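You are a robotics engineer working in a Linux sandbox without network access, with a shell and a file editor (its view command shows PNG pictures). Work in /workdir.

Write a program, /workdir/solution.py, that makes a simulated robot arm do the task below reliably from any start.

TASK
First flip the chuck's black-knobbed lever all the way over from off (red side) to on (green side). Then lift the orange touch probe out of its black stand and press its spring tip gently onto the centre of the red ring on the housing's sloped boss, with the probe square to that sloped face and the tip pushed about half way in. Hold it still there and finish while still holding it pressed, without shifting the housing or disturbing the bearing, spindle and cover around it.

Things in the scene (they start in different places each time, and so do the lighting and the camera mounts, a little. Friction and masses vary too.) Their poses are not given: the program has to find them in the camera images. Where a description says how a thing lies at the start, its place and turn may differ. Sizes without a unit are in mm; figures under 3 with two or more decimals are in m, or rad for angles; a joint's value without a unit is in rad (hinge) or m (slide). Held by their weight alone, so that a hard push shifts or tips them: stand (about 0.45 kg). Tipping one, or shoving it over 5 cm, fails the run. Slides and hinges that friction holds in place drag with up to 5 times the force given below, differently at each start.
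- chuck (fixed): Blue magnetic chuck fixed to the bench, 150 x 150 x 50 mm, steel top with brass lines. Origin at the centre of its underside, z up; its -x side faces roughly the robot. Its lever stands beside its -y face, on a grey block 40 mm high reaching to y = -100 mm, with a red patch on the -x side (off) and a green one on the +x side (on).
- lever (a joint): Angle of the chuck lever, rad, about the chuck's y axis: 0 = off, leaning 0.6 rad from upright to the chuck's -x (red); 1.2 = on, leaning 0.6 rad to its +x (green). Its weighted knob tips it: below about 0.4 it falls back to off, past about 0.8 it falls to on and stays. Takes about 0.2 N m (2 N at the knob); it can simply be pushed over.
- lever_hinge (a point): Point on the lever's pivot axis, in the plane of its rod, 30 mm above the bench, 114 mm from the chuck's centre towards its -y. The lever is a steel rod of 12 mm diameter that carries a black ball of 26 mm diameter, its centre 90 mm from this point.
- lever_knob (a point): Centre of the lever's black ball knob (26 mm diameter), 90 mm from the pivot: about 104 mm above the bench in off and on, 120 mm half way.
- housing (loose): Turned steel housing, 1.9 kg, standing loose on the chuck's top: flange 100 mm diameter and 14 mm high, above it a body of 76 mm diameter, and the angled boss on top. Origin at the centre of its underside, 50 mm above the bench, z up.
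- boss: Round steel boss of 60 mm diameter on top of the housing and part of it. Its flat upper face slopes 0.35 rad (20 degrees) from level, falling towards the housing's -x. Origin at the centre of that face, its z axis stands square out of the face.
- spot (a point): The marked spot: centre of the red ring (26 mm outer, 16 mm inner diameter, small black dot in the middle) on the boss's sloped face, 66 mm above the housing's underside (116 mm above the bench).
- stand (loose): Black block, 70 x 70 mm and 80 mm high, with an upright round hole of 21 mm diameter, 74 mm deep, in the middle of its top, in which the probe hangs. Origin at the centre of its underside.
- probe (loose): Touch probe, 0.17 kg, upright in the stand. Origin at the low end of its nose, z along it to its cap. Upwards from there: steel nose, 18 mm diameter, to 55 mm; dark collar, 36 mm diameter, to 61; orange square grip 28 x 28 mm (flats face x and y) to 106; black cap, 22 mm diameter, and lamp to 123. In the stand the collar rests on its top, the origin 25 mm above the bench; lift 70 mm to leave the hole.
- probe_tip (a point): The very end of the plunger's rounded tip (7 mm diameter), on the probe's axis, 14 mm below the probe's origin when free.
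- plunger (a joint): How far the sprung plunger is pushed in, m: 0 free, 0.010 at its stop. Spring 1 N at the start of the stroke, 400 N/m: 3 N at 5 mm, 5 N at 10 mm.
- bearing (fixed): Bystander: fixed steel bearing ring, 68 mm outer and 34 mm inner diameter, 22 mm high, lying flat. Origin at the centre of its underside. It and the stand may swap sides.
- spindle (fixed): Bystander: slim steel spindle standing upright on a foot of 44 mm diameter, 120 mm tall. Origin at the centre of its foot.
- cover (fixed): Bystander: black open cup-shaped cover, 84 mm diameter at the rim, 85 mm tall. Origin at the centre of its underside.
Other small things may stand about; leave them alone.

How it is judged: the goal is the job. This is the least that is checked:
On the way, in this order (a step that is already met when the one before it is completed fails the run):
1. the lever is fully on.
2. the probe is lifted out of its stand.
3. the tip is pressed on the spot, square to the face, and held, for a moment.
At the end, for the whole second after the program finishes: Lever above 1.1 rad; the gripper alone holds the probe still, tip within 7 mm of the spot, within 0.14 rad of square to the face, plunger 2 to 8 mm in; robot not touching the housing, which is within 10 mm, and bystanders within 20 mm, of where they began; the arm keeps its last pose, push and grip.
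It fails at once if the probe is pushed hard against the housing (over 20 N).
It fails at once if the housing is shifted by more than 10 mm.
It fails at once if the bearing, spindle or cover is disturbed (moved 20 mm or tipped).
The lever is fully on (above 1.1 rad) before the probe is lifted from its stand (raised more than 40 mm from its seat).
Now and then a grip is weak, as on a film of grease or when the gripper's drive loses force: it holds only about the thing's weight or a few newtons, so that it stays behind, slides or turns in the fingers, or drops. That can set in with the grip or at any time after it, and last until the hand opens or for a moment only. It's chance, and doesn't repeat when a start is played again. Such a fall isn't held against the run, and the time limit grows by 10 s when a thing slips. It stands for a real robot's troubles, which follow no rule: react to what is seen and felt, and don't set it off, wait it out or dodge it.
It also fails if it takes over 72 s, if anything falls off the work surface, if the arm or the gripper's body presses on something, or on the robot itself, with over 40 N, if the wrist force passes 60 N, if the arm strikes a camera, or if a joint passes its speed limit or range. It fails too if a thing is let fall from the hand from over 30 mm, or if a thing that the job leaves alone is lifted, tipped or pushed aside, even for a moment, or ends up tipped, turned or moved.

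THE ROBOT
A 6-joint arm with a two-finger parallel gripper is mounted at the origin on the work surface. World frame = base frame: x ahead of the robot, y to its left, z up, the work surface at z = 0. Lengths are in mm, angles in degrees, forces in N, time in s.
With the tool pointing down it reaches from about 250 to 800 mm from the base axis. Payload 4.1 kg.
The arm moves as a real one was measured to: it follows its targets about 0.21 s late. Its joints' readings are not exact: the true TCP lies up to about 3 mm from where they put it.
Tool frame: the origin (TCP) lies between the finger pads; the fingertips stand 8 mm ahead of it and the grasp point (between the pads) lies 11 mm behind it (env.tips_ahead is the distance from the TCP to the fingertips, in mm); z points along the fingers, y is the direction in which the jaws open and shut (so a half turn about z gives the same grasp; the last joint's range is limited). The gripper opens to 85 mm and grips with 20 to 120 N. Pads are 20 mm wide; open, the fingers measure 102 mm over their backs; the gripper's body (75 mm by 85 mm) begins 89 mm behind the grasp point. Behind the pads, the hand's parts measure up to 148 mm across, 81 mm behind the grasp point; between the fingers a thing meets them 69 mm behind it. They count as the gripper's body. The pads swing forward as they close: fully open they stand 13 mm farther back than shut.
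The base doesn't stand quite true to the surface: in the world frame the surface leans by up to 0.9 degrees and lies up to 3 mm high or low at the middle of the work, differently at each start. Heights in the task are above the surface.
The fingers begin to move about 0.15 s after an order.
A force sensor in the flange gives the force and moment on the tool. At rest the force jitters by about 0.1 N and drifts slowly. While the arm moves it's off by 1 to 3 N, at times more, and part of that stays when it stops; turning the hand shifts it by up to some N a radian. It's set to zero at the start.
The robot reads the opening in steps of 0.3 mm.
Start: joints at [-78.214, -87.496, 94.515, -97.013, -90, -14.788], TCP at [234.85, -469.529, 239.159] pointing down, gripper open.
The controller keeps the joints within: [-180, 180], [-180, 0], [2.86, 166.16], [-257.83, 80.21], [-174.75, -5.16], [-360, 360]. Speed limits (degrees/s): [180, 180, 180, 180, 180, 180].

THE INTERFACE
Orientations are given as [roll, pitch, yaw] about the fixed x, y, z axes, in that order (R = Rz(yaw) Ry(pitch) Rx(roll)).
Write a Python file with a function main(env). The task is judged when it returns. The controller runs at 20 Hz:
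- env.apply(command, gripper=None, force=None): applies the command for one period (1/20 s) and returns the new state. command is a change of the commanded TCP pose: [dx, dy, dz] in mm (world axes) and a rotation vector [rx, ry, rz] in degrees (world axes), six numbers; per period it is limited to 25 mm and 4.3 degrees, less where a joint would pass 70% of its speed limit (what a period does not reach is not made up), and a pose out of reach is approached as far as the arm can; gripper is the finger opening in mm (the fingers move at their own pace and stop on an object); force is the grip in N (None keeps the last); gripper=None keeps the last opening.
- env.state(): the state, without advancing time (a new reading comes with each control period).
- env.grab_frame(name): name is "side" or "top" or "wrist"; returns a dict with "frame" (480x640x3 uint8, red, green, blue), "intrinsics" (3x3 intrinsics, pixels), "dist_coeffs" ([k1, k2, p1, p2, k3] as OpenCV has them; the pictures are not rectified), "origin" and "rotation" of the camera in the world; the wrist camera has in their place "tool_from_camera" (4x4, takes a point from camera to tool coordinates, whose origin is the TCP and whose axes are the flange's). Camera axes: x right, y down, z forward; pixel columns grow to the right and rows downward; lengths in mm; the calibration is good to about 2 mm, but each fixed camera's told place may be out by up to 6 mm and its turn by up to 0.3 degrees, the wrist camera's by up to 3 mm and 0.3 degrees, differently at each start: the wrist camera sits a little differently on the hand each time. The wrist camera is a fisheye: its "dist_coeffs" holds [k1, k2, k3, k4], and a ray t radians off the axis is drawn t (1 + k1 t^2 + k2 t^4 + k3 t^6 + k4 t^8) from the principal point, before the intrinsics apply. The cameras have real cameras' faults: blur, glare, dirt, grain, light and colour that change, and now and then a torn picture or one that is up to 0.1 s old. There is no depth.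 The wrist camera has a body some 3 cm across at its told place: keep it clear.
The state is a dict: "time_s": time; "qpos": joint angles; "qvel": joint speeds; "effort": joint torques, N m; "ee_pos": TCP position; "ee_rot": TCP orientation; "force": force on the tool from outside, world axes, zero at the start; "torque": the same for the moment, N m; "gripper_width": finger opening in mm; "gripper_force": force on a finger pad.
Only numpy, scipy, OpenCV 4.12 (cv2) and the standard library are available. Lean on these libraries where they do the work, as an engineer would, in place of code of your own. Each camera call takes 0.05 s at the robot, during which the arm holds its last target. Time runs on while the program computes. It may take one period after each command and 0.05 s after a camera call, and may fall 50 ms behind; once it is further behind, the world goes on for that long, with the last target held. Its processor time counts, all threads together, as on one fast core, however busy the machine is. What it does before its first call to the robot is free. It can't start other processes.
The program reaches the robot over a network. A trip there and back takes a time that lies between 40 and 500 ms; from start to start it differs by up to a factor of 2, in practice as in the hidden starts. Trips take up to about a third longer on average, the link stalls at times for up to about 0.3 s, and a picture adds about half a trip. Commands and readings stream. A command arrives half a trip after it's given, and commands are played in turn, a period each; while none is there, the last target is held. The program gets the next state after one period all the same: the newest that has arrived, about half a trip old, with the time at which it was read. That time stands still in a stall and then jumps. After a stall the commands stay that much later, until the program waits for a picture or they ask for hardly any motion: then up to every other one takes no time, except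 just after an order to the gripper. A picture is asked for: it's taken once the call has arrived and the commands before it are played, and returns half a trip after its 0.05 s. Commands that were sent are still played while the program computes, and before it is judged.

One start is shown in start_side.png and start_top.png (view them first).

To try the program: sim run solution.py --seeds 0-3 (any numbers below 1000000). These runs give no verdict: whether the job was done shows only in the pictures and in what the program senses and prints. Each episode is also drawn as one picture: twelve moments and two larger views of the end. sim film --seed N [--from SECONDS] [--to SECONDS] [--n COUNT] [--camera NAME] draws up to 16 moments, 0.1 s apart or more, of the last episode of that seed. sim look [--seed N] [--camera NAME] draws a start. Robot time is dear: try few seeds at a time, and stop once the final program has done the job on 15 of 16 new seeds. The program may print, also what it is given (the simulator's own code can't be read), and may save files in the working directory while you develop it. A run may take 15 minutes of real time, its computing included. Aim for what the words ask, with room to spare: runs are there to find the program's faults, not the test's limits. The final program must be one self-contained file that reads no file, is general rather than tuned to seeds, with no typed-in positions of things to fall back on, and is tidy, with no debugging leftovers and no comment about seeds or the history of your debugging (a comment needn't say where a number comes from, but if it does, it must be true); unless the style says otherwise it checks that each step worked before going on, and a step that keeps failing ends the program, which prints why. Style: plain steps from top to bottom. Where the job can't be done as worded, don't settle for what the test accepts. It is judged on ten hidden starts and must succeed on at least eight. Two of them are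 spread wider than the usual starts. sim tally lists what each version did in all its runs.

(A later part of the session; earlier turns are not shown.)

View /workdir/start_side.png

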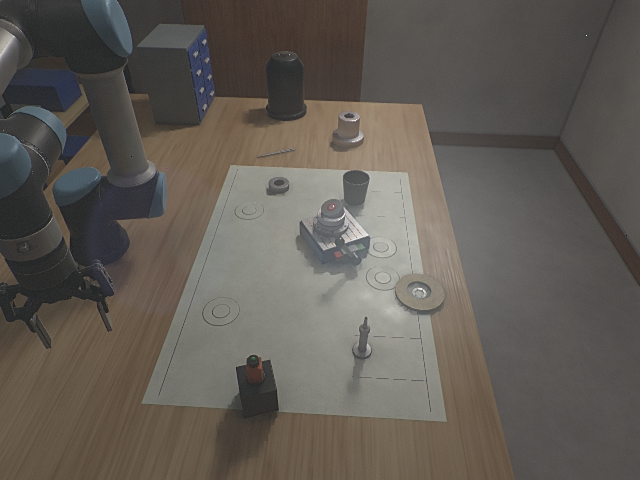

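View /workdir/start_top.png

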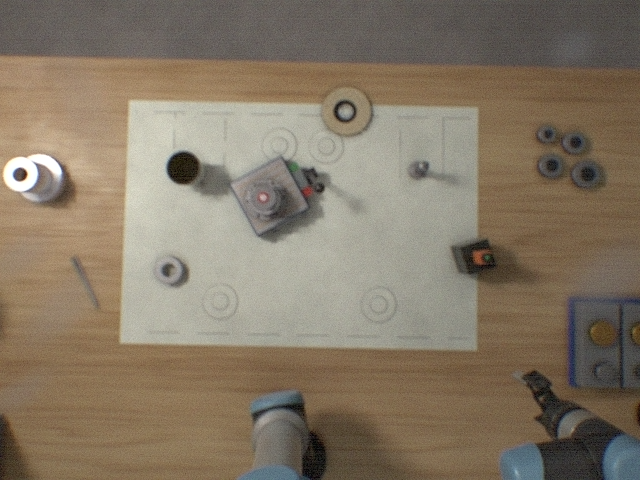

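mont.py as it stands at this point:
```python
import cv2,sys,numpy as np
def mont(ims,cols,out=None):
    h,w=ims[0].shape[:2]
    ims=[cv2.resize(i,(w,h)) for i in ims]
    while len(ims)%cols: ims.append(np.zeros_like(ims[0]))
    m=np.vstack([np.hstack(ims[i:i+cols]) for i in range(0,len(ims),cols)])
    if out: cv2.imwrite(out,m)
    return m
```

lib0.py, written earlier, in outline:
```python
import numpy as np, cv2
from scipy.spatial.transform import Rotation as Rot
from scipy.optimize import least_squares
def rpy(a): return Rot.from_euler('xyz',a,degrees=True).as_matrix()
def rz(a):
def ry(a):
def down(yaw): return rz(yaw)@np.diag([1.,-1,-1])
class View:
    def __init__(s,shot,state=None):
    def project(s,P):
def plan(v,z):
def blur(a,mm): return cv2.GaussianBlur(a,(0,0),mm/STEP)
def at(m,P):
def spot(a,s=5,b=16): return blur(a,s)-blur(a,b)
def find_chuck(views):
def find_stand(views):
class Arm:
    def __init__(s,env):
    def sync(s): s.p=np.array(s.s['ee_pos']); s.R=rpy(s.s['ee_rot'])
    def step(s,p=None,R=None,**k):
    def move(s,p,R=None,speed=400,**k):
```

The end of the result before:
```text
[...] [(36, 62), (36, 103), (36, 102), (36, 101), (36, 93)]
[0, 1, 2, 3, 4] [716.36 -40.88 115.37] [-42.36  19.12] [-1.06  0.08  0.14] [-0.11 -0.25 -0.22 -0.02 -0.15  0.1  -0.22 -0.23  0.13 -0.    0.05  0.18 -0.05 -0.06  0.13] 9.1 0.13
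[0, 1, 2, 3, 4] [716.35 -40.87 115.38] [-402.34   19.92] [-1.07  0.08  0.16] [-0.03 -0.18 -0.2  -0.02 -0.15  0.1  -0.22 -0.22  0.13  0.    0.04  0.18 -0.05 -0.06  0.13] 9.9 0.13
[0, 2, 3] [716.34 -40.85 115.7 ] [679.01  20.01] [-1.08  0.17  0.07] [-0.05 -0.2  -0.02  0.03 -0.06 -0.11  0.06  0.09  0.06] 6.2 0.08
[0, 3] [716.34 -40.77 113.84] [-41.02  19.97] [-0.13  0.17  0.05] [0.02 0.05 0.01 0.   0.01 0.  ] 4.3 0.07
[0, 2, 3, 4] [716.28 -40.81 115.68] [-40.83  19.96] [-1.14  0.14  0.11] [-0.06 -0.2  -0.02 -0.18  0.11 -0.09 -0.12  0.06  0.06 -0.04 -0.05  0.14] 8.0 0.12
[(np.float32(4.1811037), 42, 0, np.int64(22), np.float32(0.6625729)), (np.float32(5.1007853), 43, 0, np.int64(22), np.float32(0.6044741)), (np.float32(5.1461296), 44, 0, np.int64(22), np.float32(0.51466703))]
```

```bash
cd /workdir; cat > c.py <<'E'
import pickle,glob; from mont import *; from lib0 import *
B=[]
for f in sorted(glob.glob('data/d1*')):
    log=pickle.load(open(f,'rb')); vs=[View(l[2],l[3]) for l in log]
    s=find_stand(vs[:2])
    for l,v in list(zip(log,vs))[7:]+list(zip(log,vs))[:2]:
        n=100 if v.fish else 60
        im=cv2.getRectSubPix(v.img,(n,n),tuple(v.project(np.r_[s[1],110])))
        r,g,b=cv2.split(cv2.GaussianBlur(im.astype(np.float32),(0,0),.7))
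        o=(r-g-.6*np.abs(g-b))/(r+40)
        gr=(g-np.maximum(r,b))/(g+40)
        print(o.max().round(2),gr.max().round(2),end=' | ')
        B.append(cv2.resize(np.dstack([np.clip(-o*4,0,1)*0,np.clip(gr*3,0,1),np.clip(o*4,0,1)])*255,(300,300)).astype(np.uint8))
mont(B,5,'m1.png')
E
python3 c.py
```

View /workdir/m1.png

```text
0.25 0.26 | 0.24 0.27 | 0.23 0.25 | 0.14 0.08 | 0.21 0.06 | 0.29 0.29 | 0.29 0.29 | 0.28 0.28 | 0.24 0.12 | 0.19 0.15 | 0.3 0.3 | 0.28 0.31 | 0.28 0.3 | 0.25 0.12 | 0.41 0.04 |
```

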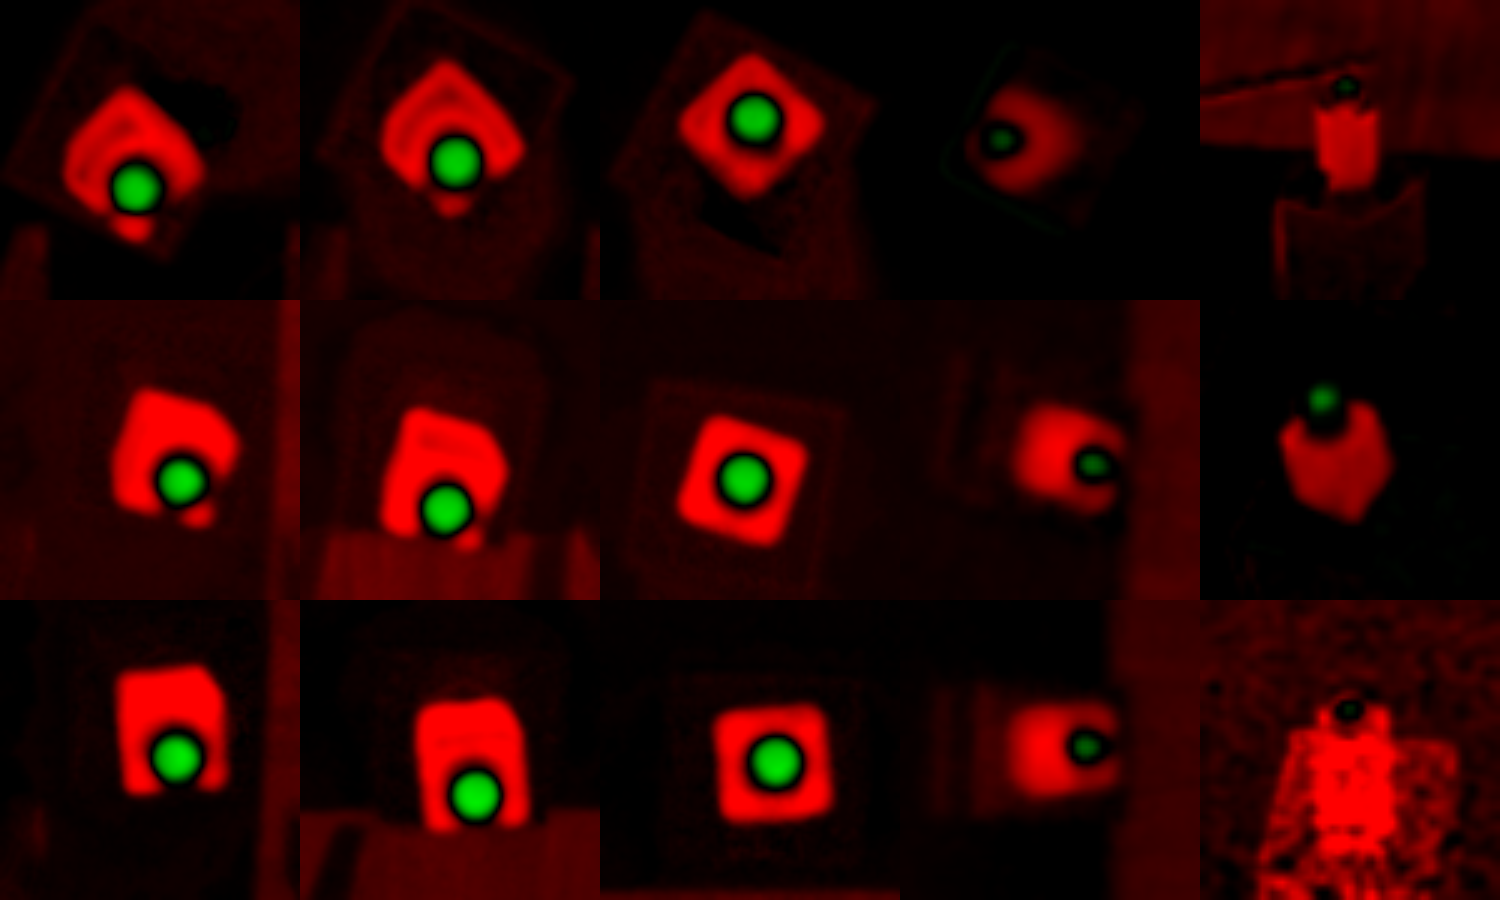

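```bash
cd /workdir; cat > head.py <<'E'
"""Switch the chuck on, then press the touch probe onto the marked spot of the housing's boss.

Lengths are in mm, angles in rad, forces in N. A pose is a 4x4 matrix.
"""
import cv2
import numpy as np
from scipy.ndimage import map_coordinates
from scipy.optimize import approx_fprime, least_squares
from scipy.spatial.transform import Rotation

cv2.setNumThreads(1)

PERIOD = 0.05
SLOPE = 0.35                # of the boss's face
SPOT_HEIGHT = 116.0
RING_RADIUS = 10.5          # middle of the red band
GRIP_MIDDLE = 83.5          # along the probe, from its origin
TIP = -14.0
SEAT_HEIGHT = 25.0          # of the probe's origin in the stand
GRIP_FORCE = 80.0
SPRING_RATE = 0.4           # N/mm
PRESS_FORCE = 3.0           # plunger half way in


class StepFailed(Exception):
    """A step of the job did not work."""


# ---------------------------------------------------------------- geometry

def pose(position=(0, 0, 0), rotation=np.eye(3)):
    T = np.eye(4)
    T[:3, :3], T[:3, 3] = rotation, position
    return T


def rot_y(a):
    c, s = np.cos(a), np.sin(a)
    return np.array([[c, 0, s], [0, 1, 0], [-s, 0, c]])


def rot_z(a):
    c, s = np.cos(a), np.sin(a)
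    return np.array([[c, -s, 0], [s, c, 0], [0, 0, 1]])


def pointing_down(yaw):
    return rot_z(yaw) @ np.diag([1.0, -1.0, -1.0])


def from_rpy(degrees):
    return Rotation.from_euler("xyz", degrees, degrees=True).as_matrix()


def turn_between(A, B):
    return Rotation.from_matrix(B[:3, :3] @ A[:3, :3].T).as_rotvec()


def yaw_of(T):
    return np.arctan2(T[1, 0], T[0, 0])


def place(T, points):
    return np.asarray(points) @ T[:3, :3].T + T[:3, 3]


def shifted(T, by):
    return pose(T[:3, 3] + by, T[:3, :3])


def circle(radius, count, z=0.0):
    a = np.linspace(0, 2 * np.pi, count, endpoint=False)
    return np.c_[radius * np.cos(a), radius * np.sin(a), np.full(count, z)]


def joints_for(T):
    """Joint angles of the arm (UR5e dimensions, elbow up) at a tool pose; NaN if out of reach."""
    x, z = T[:3, 0], T[:3, 2]
    wrist = T[:3, 3] - 300.0 * z
    with np.errstate(invalid="ignore"):
        q1 = np.arctan2(wrist[1], wrist[0]) - np.arcsin(133.3 / np.hypot(*wrist[:2]))
        out, across = rot_z(q1).T[:2]
        axis5 = np.cross(z, across)
        axis5 /= np.linalg.norm(axis5)
        r, h = (wrist - 99.7 * axis5) @ out, wrist[2] - 99.7 * axis5[2] - 162.5
        q3 = np.arccos((r * r + h * h - 425.0 ** 2 - 392.2 ** 2) / (2 * 425.0 * 392.2))
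    q2 = -np.arctan2(h, r) - np.arctan2(392.2 * np.sin(q3), 425.0 + 392.2 * np.cos(q3))
    q4 = -np.pi / 2 - np.arctan2(axis5[2], axis5 @ out) - q2 - q3
    q5 = -np.arccos(z @ across)
    q6 = np.arctan2(np.cross(axis5, x) @ z, axis5 @ x)
    return np.array([q1, q2, q3, q4, q5, q6])


# ---------------------------------------------------------------- the robot

class Robot:
    """Keeps the commanded tool pose and the newest state, and moves in straight lines."""

    def __init__(self, env):
        self.env = env
        self.state = env.state()
        self.target = self.tool()
        self.mount_error = np.zeros(3)      # of the wrist camera, in tool axes

    def tool(self):
        return pose(self.state["ee_pos"], from_rpy(self.state["ee_rot"]))

    def step(self, target=None, **gripper):
        target = self.target if target is None else target
        command = np.r_[target[:3, 3] - self.target[:3, 3], np.degrees(turn_between(self.target, target))]
        self.state = self.env.apply(command, **gripper)
        self.target = target

    def path_to(self, goal, speed):
        """Poses, one per period, along a straight line, slowed where a joint would run fast."""
        start, turn = self.target, turn_between(self.target, goal)
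        shift = goal[:3, 3] - start[:3, 3]

        def at(u):
            return pose(start[:3, 3] + u * shift, Rotation.from_rotvec(u * turn).as_matrix() @ start[:3, :3])

        knots = np.linspace(0, 1, 13)
        joints = np.array([joints_for(at(u)) for u in knots])
        if np.isnan(joints).any():
            raise StepFailed("a pose is out of the arm's reach")
        joint_time = np.abs(np.diff(np.unwrap(joints, axis=0), axis=0)).max(axis=1) / 1.8
        tool_time = max(np.linalg.norm(shift) / speed, np.linalg.norm(turn) / 1.4, PERIOD) / 12
        times = np.r_[0, np.cumsum(np.maximum(joint_time, tool_time))]
        progress = np.interp(np.arange(0, times[-1] + PERIOD, PERIOD), times, knots)
        return [at(u) for u in np.cumsum(np.convolve(np.diff(progress), np.ones(5) / 5))]

    def move(self, goal, speed=400.0, force_limit=None):
        """Go to a pose. With a force limit, back off and return False if the force changes by more."""
        force = np.array(self.state["force"])
        for target in self.path_to(goal, speed):
            self.step(target)
            if force_limit and np.linalg.norm(self.state["force"] - force) > force_limit:
                self.move(self.tool())
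                return False
        return True

    def settle(self):
        for _ in range(40):
            self.step()
            near = np.linalg.norm(self.state["ee_pos"] - self.target[:3, 3]) < 1.5
            if near and np.abs(self.state["qvel"]).max() < 0.6:
                return

    def mean_force(self, periods=6):
        forces = []
        for _ in range(periods):
            self.step()
            forces.append(self.state["force"])
        return np.mean(forces, axis=0)

    def set_jaws(self, opening, force=None):
        """Order an opening and wait until the fingers have stopped; returns their opening."""
        self.step(gripper=opening, force=force)
        widths = []
        for _ in range(50):
            self.step()
            widths.append((self.state["time_s"], self.state["gripper_width"]))
            recent = [w for t, w in widths[-4:]]
            if len(widths) >= 12 and np.ptp(recent) < 0.4 and widths[-1][0] - widths[-4][0] > 0.1:
                break
        return self.state["gripper_width"]

    def look(self, camera="wrist"):
        if camera == "wrist":
            self.settle()
        shot = self.env.grab_frame(camera)
        self.state = self.env.state()
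        return View(shot, self.tool(), self.mount_error)


# ---------------------------------------------------------------- pictures

class View:
    """A white-balanced picture with its camera's model and pose."""

    def __init__(self, shot, tool, mount_error):
        self.tool = tool
        self.K, self.k = np.array(shot["intrinsics"], float), np.array(shot["dist_coeffs"], float)
        self.fisheye = "tool_from_camera" in shot
        if self.fisheye:
            self.camera = tool @ shifted(np.array(shot["tool_from_camera"]), mount_error)
        else:
            self.camera = pose(shot["origin"], from_rpy(shot["rotation"]))
        image = cv2.GaussianBlur(shot["frame"].astype(np.float32), (0, 0), 0.7)
        pixels = image[60:330:6, 120:520:6].reshape(-1, 3) + 1
        bright = pixels[pixels.sum(axis=1) >= np.median(pixels.sum(axis=1))]
        tint = bright[:, 0] / bright[:, 2]
        white = np.median(bright[tint <= np.percentile(tint, 40)], axis=0)
        self.r, self.g, self.b = cv2.split(image / white)

    def project(self, points):
        x, y, z = np.moveaxis((points - self.camera[:3, 3]) @ self.camera[:3, :3], -1, 0)
        k = self.k
        if self.fisheye:
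            radius = np.hypot(x, y) + 1e-9
            t = np.arctan2(radius, z)
            gain = t * np.polyval([k[3], k[2], k[1], k[0], 1], t * t) / radius
            u, v = x * gain, y * gain
        else:
            x, y = x / z, y / z
            r2 = x * x + y * y
            gain = np.polyval([k[4], k[1], k[0], 1], r2)
            u = x * gain + 2 * k[2] * x * y + k[3] * (r2 + 2 * x * x)
            v = y * gain + 2 * k[3] * x * y + k[2] * (r2 + 2 * y * y)
        return np.stack([self.K[0, 0] * u + self.K[0, 2], self.K[1, 1] * v + self.K[1, 2]], axis=-1)

    def sample(self, channel, points):
        uv = self.project(points)
        return map_coordinates(channel, [uv[..., 1], uv[..., 0]], order=1, mode="nearest")

    def red(self):
        return self.r - np.maximum(self.g, self.b)

    def green(self):
        return self.g - np.maximum(self.r, self.b)

    def blue(self):
        return self.b - (self.r + self.g) / 2

    def orange(self):
        return self.r - self.g - 0.6 * np.abs(self.g - self.b)

    def log_grey(self):
        return np.log((self.r + self.g + self.b) / 3 + 0.1)


class Plan:
    """A level grid onto which pictures are laid, to be searched in world coordinates."""

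    def __init__(self, low, high, cell):
        self.low, self.cell = np.array(low[:2], float), cell
        self.xy = np.dstack(np.meshgrid(np.arange(low[0], high[0], cell), np.arange(low[1], high[1], cell),
                                        indexing="ij"))

    def lay(self, view, channel, z):
        uv = view.project(np.dstack([self.xy, np.full(self.xy.shape[:2], z)])).astype(np.float32)
        return cv2.remap(channel, uv, None, cv2.INTER_LINEAR, borderMode=cv2.BORDER_REPLICATE)

    def blobs(self, view, channel, z, size, surround):
        """How far the channel stands out from its surroundings at height z."""
        flat = self.lay(view, channel, z)
        return (cv2.GaussianBlur(flat, (0, 0), size / self.cell)
                - cv2.GaussianBlur(flat, (0, 0), surround / self.cell))

    def at(self, values, xy):
        return map_coordinates(values, np.moveaxis((xy - self.low) / self.cell, -1, 0), order=1)

    def distance_to(self, point):
        return np.linalg.norm(self.xy - point[:2], axis=-1)

    def peaks(self, values, count, apart):
        values, found = values.copy(), []
        for _ in range(count):
            found.append(self.xy[np.unravel_index(values.argmax(), values.shape)])
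            values[self.distance_to(found[-1]) < apart] = -np.inf
        return found


def whole_bench():
    return Plan((150, -640), (880, 640), 4.0)


def around(point, reach, cell):
    return Plan(point[:2] - reach, point[:2] + reach, cell)


# ---------------------------------------------------------------- chuck and lever

def knob_at(angle):
    """Centre of the lever's knob in the chuck's frame."""
    return np.array([90 * np.sin(angle - 0.6), -114.0, 30 + 90 * np.cos(angle - 0.6)])


def find_chuck(views, plan, yaws, bench=0.0):
    """Pose and score of the best match to the green and red patches, blue rim and black knob."""
    green = sum(np.clip(plan.blobs(v, v.green(), bench + 40, 5, 16), -0.05, 0.1) for v in views)
    red = sum(np.clip(plan.blobs(v, v.red(), bench + 40, 5, 16), -0.05, 0.1) for v in views)
    blue = np.mean([plan.blobs(v, v.blue(), bench + 48, 2, 10) for v in views], axis=0)
    dark = -sum(plan.blobs(v, v.log_grey(), bench + knob_at(0)[2], 7, 20) for v in views)
    green[plan.distance_to(np.zeros(2)) < 280] = 0
    greens = plan.xy.reshape(-1, 2)[np.argsort(green.ravel())[-250:]]
    along, edge = np.linspace(-65, 65, 6), np.full(6, 74.0)
    rim = np.vstack([np.c_[along, edge], np.c_[along, -edge], np.c_[edge, along], np.c_[-edge, along]])
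    best_score, best = -np.inf, None
    for yaw in yaws:
        R = rot_z(yaw)[:2, :2]
        centres = greens - R @ [37, -88]
        g, r = plan.at(green, greens), plan.at(red, centres + R @ [-37, -88])
        score = (g + r + np.minimum(g, r) + 4 * plan.at(blue, centres[:, None] + rim @ R.T).mean(axis=1)
                 + 0.15 * plan.at(dark, centres + R @ knob_at(0)[:2]))
        if score.max() > best_score:
            best_score, best = score.max(), pose([*centres[score.argmax()], bench], rot_z(yaw))
    return best, best_score / len(views)


def lever_angle(view, chuck):
    """The angle at which the knob's outline has the most contrast, and that contrast."""
    grey, angles, contrast = view.log_grey(), np.arange(-0.1, 1.35, 0.01), []
    for angle in angles:
        centre = place(chuck, knob_at(angle))
        inside = view.sample(grey, centre + circle(9.5, 24))
        outside = view.sample(grey, centre + circle(16.5, 24))
        contrast.append(np.mean(outside - inside))
    return angles[np.argmax(contrast)], max(contrast)


# ---------------------------------------------------------------- the boss

def trace_ring(view, near):
    """Rays from the camera through the middle of the red band, with the band's contrast."""
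    red, spokes = view.r - (view.g + view.b) / 2, circle(1, 36)
    grid = around(near, 36, 1.5).xy.reshape(-1, 2)
    centres = np.c_[grid, np.full(len(grid), near[2])]
    hub, band, rim = (view.sample(red, centres[:, None] + r * spokes[::3]) for r in (2, 10, 18))
    centre = centres[np.sqrt(np.clip(band - np.maximum(hub, rim), 0, None)).mean(axis=1).argmax()]
    radii = np.arange(2, 19, 0.5)
    for _ in range(2):
        profile = view.sample(red, centre + radii[:, None, None] * spokes)
        floor = np.maximum(profile[:6].min(axis=0), profile[-8:].min(axis=0))
        height = profile.max(axis=0) - floor
        weight = np.clip(profile - floor - 0.4 * height, 0, None) + 1e-9
        points = centre + (radii @ weight / weight.sum(axis=0))[:, None] * spokes
        centre = points.mean(axis=0)
    clear = height > max(0.04, 0.3 * np.median(height))
    rays = points[clear] - view.camera[:3, 3]
    return rays / np.linalg.norm(rays, axis=1, keepdims=True), np.median(height)


def fit_boss(traces, near):
    """Fit the sloped ring to its traces in several views.

    The wrist camera's mount error is fitted with it, as are a small shift and a change of the
    ring's size in each view. Returns the face's pose, the mount error and the misfit in mm.
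    """
    count = len(traces)

    def residuals(x):
        spot, normal, mount = x[:3], (rot_z(x[3]) @ rot_y(-SLOPE))[:, 2], x[4:7]
        per_view = x[7:].reshape(count, 3)
        terms = [mount / 1.5, (per_view / [0.4, 0.4, 0.5]).ravel()]
        for (view, rays, contrast), extra in zip(traces, per_view):
            eye = view.camera[:3, 3] + view.tool[:3, :3] @ mount + view.camera[:3, :2] @ extra[:2]
            hits = eye + rays * ((spot - eye) @ normal / (rays @ normal))[:, None]
            off_band = np.linalg.norm(hits - spot, axis=1) - RING_RADIUS - extra[2]
            terms.append(off_band * np.abs(rays @ normal) * min(1, contrast / 0.3) / 0.3)
        return np.concatenate(terms)

    guess = np.r_[near, 0, np.zeros(3 + 3 * count)]
    guess[:2] = np.mean([(v.camera[:3, 3] + r.mean(axis=0) * (near[2] - v.camera[2, 3]) / r[:, 2].mean())[:2]
                         for v, r, _ in traces], axis=0)
    fits = []
    for guess[3] in (-2.1, 0.0, 2.1):
        fits.append(least_squares(residuals, guess.copy(), loss="soft_l1", max_nfev=25))
    fit = min(fits, key=lambda f: f.cost)
    face = pose(fit.x[:3], rot_z(fit.x[3]) @ rot_y(-SLOPE))
    return face, fit.x[4:7], 0.3 * np.sqrt(np.mean(fit.fun ** 2))


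# ---------------------------------------------------------------- the probe

def square_bar(low, high):
    corners = [(a * x, b * y) for a in (-1, 1) for b in (-1, 1) for x, y in ((14, 12.5), (12.5, 14))]
    return np.array([(x, y, z) for x, y in corners for z in (low, high)])


LAMP_HEIGHT = 118.0
# Convex parts in the probe's frame: outline points, and how (orange, green) each is.
PROBE_PARTS = [
    (np.vstack([circle(18, 16, 55), circle(18, 16, 61)]), (0, 0)),
    (square_bar(61, 106), (255, 0)),
    (np.vstack([circle(11, 16, 106), circle(11, 16, 116)]), (0, 0)),
    (np.vstack([circle(7 * np.cos(a), 12, 116 + 7 * np.sin(a)) for a in (0, 0.5, 1.0, 1.4)]), (0, 255)),
]


def stand_candidates(views, chuck):
    """Likely places of the probe in its stand, best first: orange above black, with a green lamp."""
    plan, score = whole_bench(), 0
    for view in views:
        orange = plan.blobs(view, view.orange(), SEAT_HEIGHT + GRIP_MIDDLE, 7, 24)
        dark = -plan.blobs(view, view.log_grey(), 60, 18, 45)
        lamp = cv2.dilate(plan.blobs(view, view.green(), SEAT_HEIGHT + LAMP_HEIGHT, 3, 9), np.ones((5, 5)))
        score = score + np.cbrt(orange.clip(0) * dark.clip(0) * lamp.clip(0))
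    score[(plan.distance_to(chuck[:3, 3]) < 125) | (plan.distance_to(np.zeros(2)) < 250)] = 0
    return [np.r_[xy, SEAT_HEIGHT] for xy in plan.peaks(score, 3, 60)]


class ProbePatch:
    """The orange and green of a wrist picture round the probe, to compare with drawings of it."""
    FINE = 4

    def __init__(self, view, probe, margin):
        self.view = view
        uv = view.project(place(probe, np.vstack([points for points, _ in PROBE_PARTS])))
        self.corner = np.clip(uv.min(axis=0) - margin, 0, [620, 460]).astype(int)
        far = np.clip(uv.max(axis=0) + margin, self.corner + 16, [640, 480]).astype(int)
        box = np.s_[self.corner[1]:far[1], self.corner[0]:far[0]]
        orange, green = (view.orange() / (view.r + 0.2))[box], (view.green() / (view.g + 0.2))[box]
        self.seen = np.dstack([np.clip((orange / max(np.percentile(orange, 98), 0.15) - 0.4) / 0.35, 0, 1),
                               np.clip((green / max(green.max(), 0.12) - 0.2) / 0.4, 0, 1)])

    def draw(self, probe):
        height, width = self.seen.shape[:2]
        canvas = np.zeros((height * self.FINE, width * self.FINE, 2), np.uint8)
        eye = place(np.linalg.inv(probe), self.view.camera[:3, 3])
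        for points, colour in sorted(PROBE_PARTS, key=lambda part: -abs(part[0][:, 2].mean() - eye[2])):
            uv = (self.view.project(place(probe, points)) - self.corner + 0.5) * self.FINE - 0.5
            cv2.fillConvexPoly(canvas, cv2.convexHull(np.rint(uv * 16).astype(np.int32)), colour, shift=4)
        return cv2.resize(canvas, (width, height), interpolation=cv2.INTER_AREA).astype(np.float32) / 255

    def difference(self, probe, blur):
        stride = max(1, int(blur))
        return cv2.GaussianBlur(self.draw(probe) - self.seen, (0, 0), blur)[::stride, ::stride].ravel()

    def overlap(self, probe):
        drawn = self.draw(probe)
        return np.minimum(drawn, self.seen).sum() / (np.maximum(drawn, self.seen).sum() + 1e-6)


def fit_probe(views, pose_of, guesses, margin=20):
    """Adjust the parameters of pose_of (about 1 mm of movement each) until the drawings match.

    Returns the parameters and the worst overlap (0 to 1) of drawing and picture.
    """
    patches = [ProbePatch(view, pose_of(guesses[0]), margin) for view in views]

    def refine(x0, blur):
        def residuals(x):
            return np.concatenate([patch.difference(pose_of(x), blur) for patch in patches]).astype(float)
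        return least_squares(residuals, x0, lambda x: approx_fprime(x, residuals, 0.15 * blur + 0.1),
                             max_nfev=8, ftol=3e-3)

    rough = min((refine(np.array(x, float), 4) for x in guesses), key=lambda fit: fit.cost)
    x = refine(rough.x, 2).x
    return x, min(patch.overlap(pose_of(x)) for patch in patches)


def locate_upright_probe(views, near):
    """Pose of the probe standing near a point, and how well it matches."""
    plan, view = around(near, 45, 1.5), views[0]
    lamp = plan.peaks(plan.blobs(view, view.green(), near[2] + LAMP_HEIGHT, 4, 12), 1, 0)[0]

    def pose_of(x):
        return pose(x[:3], rot_z(x[3] / 20))

    x, overlap = fit_probe(views, pose_of, [[*lamp, near[2], 20 * yaw] for yaw in (-0.4, 0.4)])
    return pose_of(x), overlap


def held_pose(x):
    """The probe in the tool's frame: its grip's middle at (x[0], 0, x[1]), swung by x[2] / 40."""
    return pose([x[0], 0, x[1]], rot_y(x[2] / 40) @ pointing_down(0)) @ pose([0, 0, -GRIP_MIDDLE])
E
cat > t1.py <<'E'
import pickle,glob,time; from mont import mont; from head import *
np.set_printoptions(precision=2,suppress=True,linewidth=150)
def V(l,m=np.zeros(3)): return View(l[2],pose(l[3]['ee_pos'],from_rpy(l[3]['ee_rot'])),m)
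B=[]
for f in sorted(glob.glob('data/d1*')):
    log=pickle.load(open(f,'rb')); t=time.time(); vs=[V(l) for l in log]
    print('ik',max(np.abs((np.degrees(joints_for(v.tool))-l[3]['qpos']+180)%360-180).max() for v,l in zip(vs,log)))
    t=time.time(); c,s=find_chuck(vs[:2],whole_bench(),np.radians(np.arange(-90,90,2))); st=stand_candidates(vs[:2],c); print(c[:3,3],np.degrees(yaw_of(c)),s,st,time.time()-t)
    near=place(c,[0,0,116]); t=time.time()
    tr=[(v,*trace_ring(v,near)) for v in (vs[2],vs[4],vs[5])]
    face,m,e=fit_boss(tr,near); print(face[:3,3],np.degrees(yaw_of(face)),m,e,[(len(x[1]),x[2]) for x in tr],time.time()-t)
    vs=[V(l,m) for l in log]; t=time.time()
    for sel in ([2,4],[2],[4],[3],[6]):
        c2,s=find_chuck([vs[i] for i in sel],around(c[:3,3],170,1.5),yaw_of(c)+np.radians(np.arange(-8,8,.5)),face[2,3]-116); print(c2[:3,3],np.degrees(yaw_of(c2)),s,time.time()-t,[lever_angle(vs[i],c2) for i in sel])
    for sel in ([9],[8,9],[7,8,9],[7,9]):
        t=time.time(); p,o=locate_upright_probe([vs[i] for i in sel],st[0]); print(p[:3,3],np.degrees(yaw_of(p))%90,o,time.time()-t)
    for v in vs[7:]:
        P=ProbePatch(v,p,10); d=P.draw(p); B.append(cv2.resize(np.dstack([d.max(2),d.max(2),P.seen.max(2)])*255,(300,300)).astype(np.uint8))
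mont(B,3,'m1.png')
E
OMP_NUM_THREADS=1 python3 t1.py
```

View /workdir/m1.png

```text
ik 0.09254585053412256
[579.99  31.44   0.  ] -24.000000000000004 0.20410103 [array([494., 300.,  25.]), array([698., 608.,  25.]), array([710., 316.,  25.])] 0.0859689712524414
[584.16  44.16 119.13] -12.511780922197005 [ 0.68 -0.49  0.48] 0.19347404191199122 [(36, np.float32(0.24512666)), (36, np.float32(0.4269578)), (36, np.float32(0.39186358))] 0.09950041770935059
[572.49  34.74   3.13] -19.500000000000004 0.39971328 0.04230928421020508 [(np.float64(0.039999999999999925), np.float32(0.715894)), (np.float64(0.039999999999999925), np.float32(0.91604656))]
[573.32  34.79   3.13] -20.000000000000004 0.45616263 0.1007223129272461 [(np.float64(0.039999999999999925), np.float32(0.76847917))]
[573.32  33.29   3.13] -20.000000000000004 0.42686298 0.1425943374633789 [(np.float64(0.029999999999999943), np.float32(0.89655584))]
[571.99  33.36   3.13] -21.0 0.46064985 0.1848909854888916 [(np.float64(0.06999999999999992), np.float32(0.381958))]
[572.65  34.83   3.13] -20.500000000000004 0.510323 0.23189711570739746 [(np.float64(0.0799999999999999), np.float32(0.7609181))]
[497.31 298.95  27.88] 45.38940155235503 0.61091983 0.04231524467468262
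[497.11 298.54  33.45] 48.32800102423656 0.628361 0.08332967758178711
[497.06 298.58  34.45] 47.216443180910936 0.6268977 0.10657858848571777
[497.03 298.38  34.24] 46.09528379583542 0.62403035 0.07034587860107422
ik 0.08758863966465924
[612.    43.65   0.  ] 6.000000000000001 0.27254266 [array([ 410., -380.,   25.]), array([502., 324.,  25.]), array([678., 604.,  25.])] 0.08864641189575195
[617.15  51.61 116.43] -87.5478506100117 [0.94 2.09 0.07] 0.10341511583064689 [(36, np.float32(0.1367343)), (30, np.float32(0.13433082)), (36, np.float32(0.5071757))] 0.09544253349304199
[611.33  41.57   0.43] 7.500000000000001 0.421011 0.0435786247253418 [(np.float64(-5.551115123125783e-17), np.float32(0.8116911)), (np.float64(-0.01000000000000005), np.float32(0.99603957))]
[613.56  41.99   0.43] 7.0 0.45414054 0.10510921478271484 [(np.float64(-0.020000000000000046), np.float32(0.8530712))]
[610.56  40.49   0.43] 7.0 0.46951902 0.14745736122131348 [(np.float64(0.00999999999999994), np.float32(0.84222895))]
[612.06  40.49   0.43] 7.0 0.5228431 0.19364476203918457 [(np.float64(-0.040000000000000036), np.float32(0.8213307))]
[610.51  41.3    0.43] 6.000000000000001 0.52254176 0.2387990951538086 [(np.float64(0.039999999999999925), np.float32(0.8689902))]
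[ 408.49 -389.93   30.46] 70.91595447439909 0.6333977 0.04968523979187012
[ 409.21 -389.62   26.77] 71.29732684376026 0.621432 0.09072017669677734
[ 409.21 -389.76   26.  ] 69.67765748330113 0.618497 0.13338780403137207
[ 408.98 -389.9    28.24] 72.08463435459257 0.62633055 0.10324716567993164
ik 0.09598342474623678
[711.32 -44.69   0.  ] -26.0 0.23914672 [array([ 534., -388.,   25.]), array([ 622., -136.,   25.]), array([694., 596.,  25.])] 0.09501051902770996
[716.34 -40.84 115.68] -41.407777719833106 [-1.07  0.17  0.03] 0.1013838578002344 [(36, np.float32(0.26257694)), (36, np.float32(0.42503026)), (36, np.float32(0.42793))] 0.07399773597717285
[710.82 -41.27  -0.32] -20.999999999999996 0.40227976 0.04777669906616211 [(np.float64(0.00999999999999994), np.float32(0.99544364)), (np.float64(0.00999999999999994), np.float32(0.7920361))]
[710.82 -41.27  -0.32] -20.999999999999996 0.46002516 0.1128084659576416 [(np.float64(0.00999999999999994), np.float32(0.99544364))]
[711.81 -42.73  -0.32] -22.500000000000004 0.41032276 0.15985727310180664 [(np.float64(0.029999999999999943), np.float32(0.7766383))]
[711.65 -42.75  -0.32] -21.5 0.42054036 0.20728397369384766 [(np.float64(-0.01000000000000005), np.float32(0.443046))]
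[712.48 -41.23  -0.32] -22.0 0.4924249 0.2590830326080322 [(np.float64(0.019999999999999934), np.float32(0.84413594))]
[ 540.33 -394.15   31.  ] 4.566262311289573 0.6395546 0.058832406997680664
[ 540.76 -393.8    28.55] 5.520854747348788 0.63275295 0.11235189437866211
[ 540.75 -394.     28.61] 5.444963904588617 0.6339219 0.1227879524230957
[ 540.6  -394.23   28.55] 3.7201153116118455 0.63306975 0.0684213638305664
```

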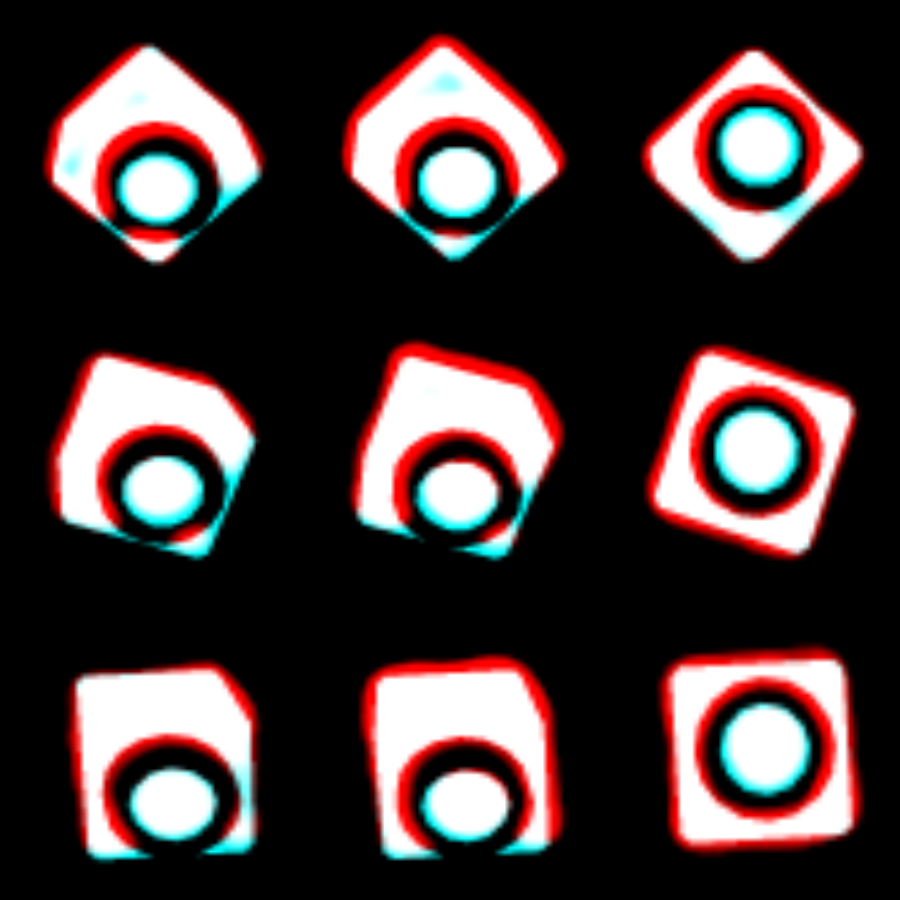

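```bash
cd /workdir; python3 - <<'E'
s=open('head.py').read()
a=s.index("        orange, green = (view.orange() /"); b=s.index("    def draw(")
s=s[:a]+'''        orange, green = view.orange()[box], view.green()[box]
        purity = orange / (view.r[box] + 0.2)      # low for the wood of the bench
        pure = np.clip((purity / max(np.percentile(purity, 98), 0.15) - 0.35) / 0.25, 0, 1)
        level = np.median(orange[pure == 1]) if (pure == 1).sum() > 30 else 1.0
        self.seen = np.dstack([pure * np.clip((orange / level - 0.2) / 0.6, 0, 1),
                               np.clip((green / max(green.max(), 0.05) - 0.1) / 0.5, 0, 1)])

'''+s[b:]
open('head.py','w').write(s)
E
cat > t2.py <<'E'
import pickle,glob,time; from mont import mont; from head import *; import head
np.set_printoptions(precision=2,suppress=True,linewidth=150)
def V(l,m=np.zeros(3)): return View(l[2],pose(l[3]['ee_pos'],from_rpy(l[3]['ee_rot'])),m)
D=[];C=[]
for f in sorted(glob.glob('data/d1*')):
    log=pickle.load(open(f,'rb')); vs=[V(l) for l in log]
    c,s=find_chuck(vs[:2],whole_bench(),np.radians(np.arange(-90,90,2))); st=stand_candidates(vs[:2],c)
    near=place(c,[0,0,116]); face,m,e=fit_boss([(v,*trace_ring(v,near)) for v in (vs[2],vs[4],vs[5])],near)
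    vs=[V(l,m) for l in log]; p,o=locate_upright_probe(vs[7:],st[0]); D.append(([ProbePatch(v,p,10) for v in vs[7:]],p))
    c2,s=find_chuck([vs[2],vs[4]],around(c[:3,3],170,1.5),yaw_of(c)+np.radians(np.arange(-8,8,.5)),face[2,3]-116)
    X,Y=np.meshgrid(np.arange(-100,100,.4),np.arange(-140,90,.4))
    for z in (40,50):
        v=vs[4]; uv=v.project(place(c2,np.dstack([X,Y,0*X+z]))).astype(np.float32); im=cv2.remap(log[4][2]['frame'],uv,None,1)[...,::-1].copy()
        for x,y in ((37,-88),(-37,-88),(75,75),(-75,75),(75,-75),(-75,-75)): cv2.circle(im,(int((x+100)/.4),int((y+140)/.4)),3,(0,255,255),-1)
        C.append(im)
mont(C[::2]+C[1::2],3,'m0.png')
def setg(g):
    PROBE_PARTS[2]=(np.vstack([circle(g[0],16,106),circle(g[0],16,g[1])]),(0,0))
    PROBE_PARTS[3]=(np.vstack([circle(g[2]*np.cos(a),12,g[3]+g[2]*np.sin(a)) for a in (0,.5,1,1.4)]),(0,255))
def res(x):
    setg(x[:4]); return np.concatenate([P.difference(pose(x[4+4*i:7+4*i],rot_z(x[7+4*i]/20)),1.5) for i,(Ps,p) in enumerate(D) for P in Ps]).astype(float)
x=np.r_[11,116,6,116,np.concatenate([np.r_[p[:3,3],20*yaw_of(p)] for _,p in D])]
r=least_squares(res,x,lambda x:approx_fprime(x,res,.3)); x=r.x; print(x); res(x); B=[]
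for i,(Ps,p) in enumerate(D):
    for P in Ps:
        p=pose(x[4+4*i:7+4*i],rot_z(x[7+4*i]/20)); d=P.draw(p); print(P.overlap(p)); B.append(cv2.resize(np.dstack([d.max(2),d.max(2),P.seen.max(2)])*255,(300,300)).astype(np.uint8))
mont(B,3,'m1.png')
E
OMP_NUM_THREADS=1 python3 t2.py
```

View /workdir/m1.png

View /workdir/m0.png

```text
[   9.17  123.27    5.61  117.06  496.98  298.66   31.83  -14.8   409.2  -389.35   25.6    24.83  540.82 -393.77   27.54    1.95]
0.7716431
0.7578617
0.7029004
0.80116594
0.7910397
0.7017784
0.8055546
0.8001877
0.722153
```

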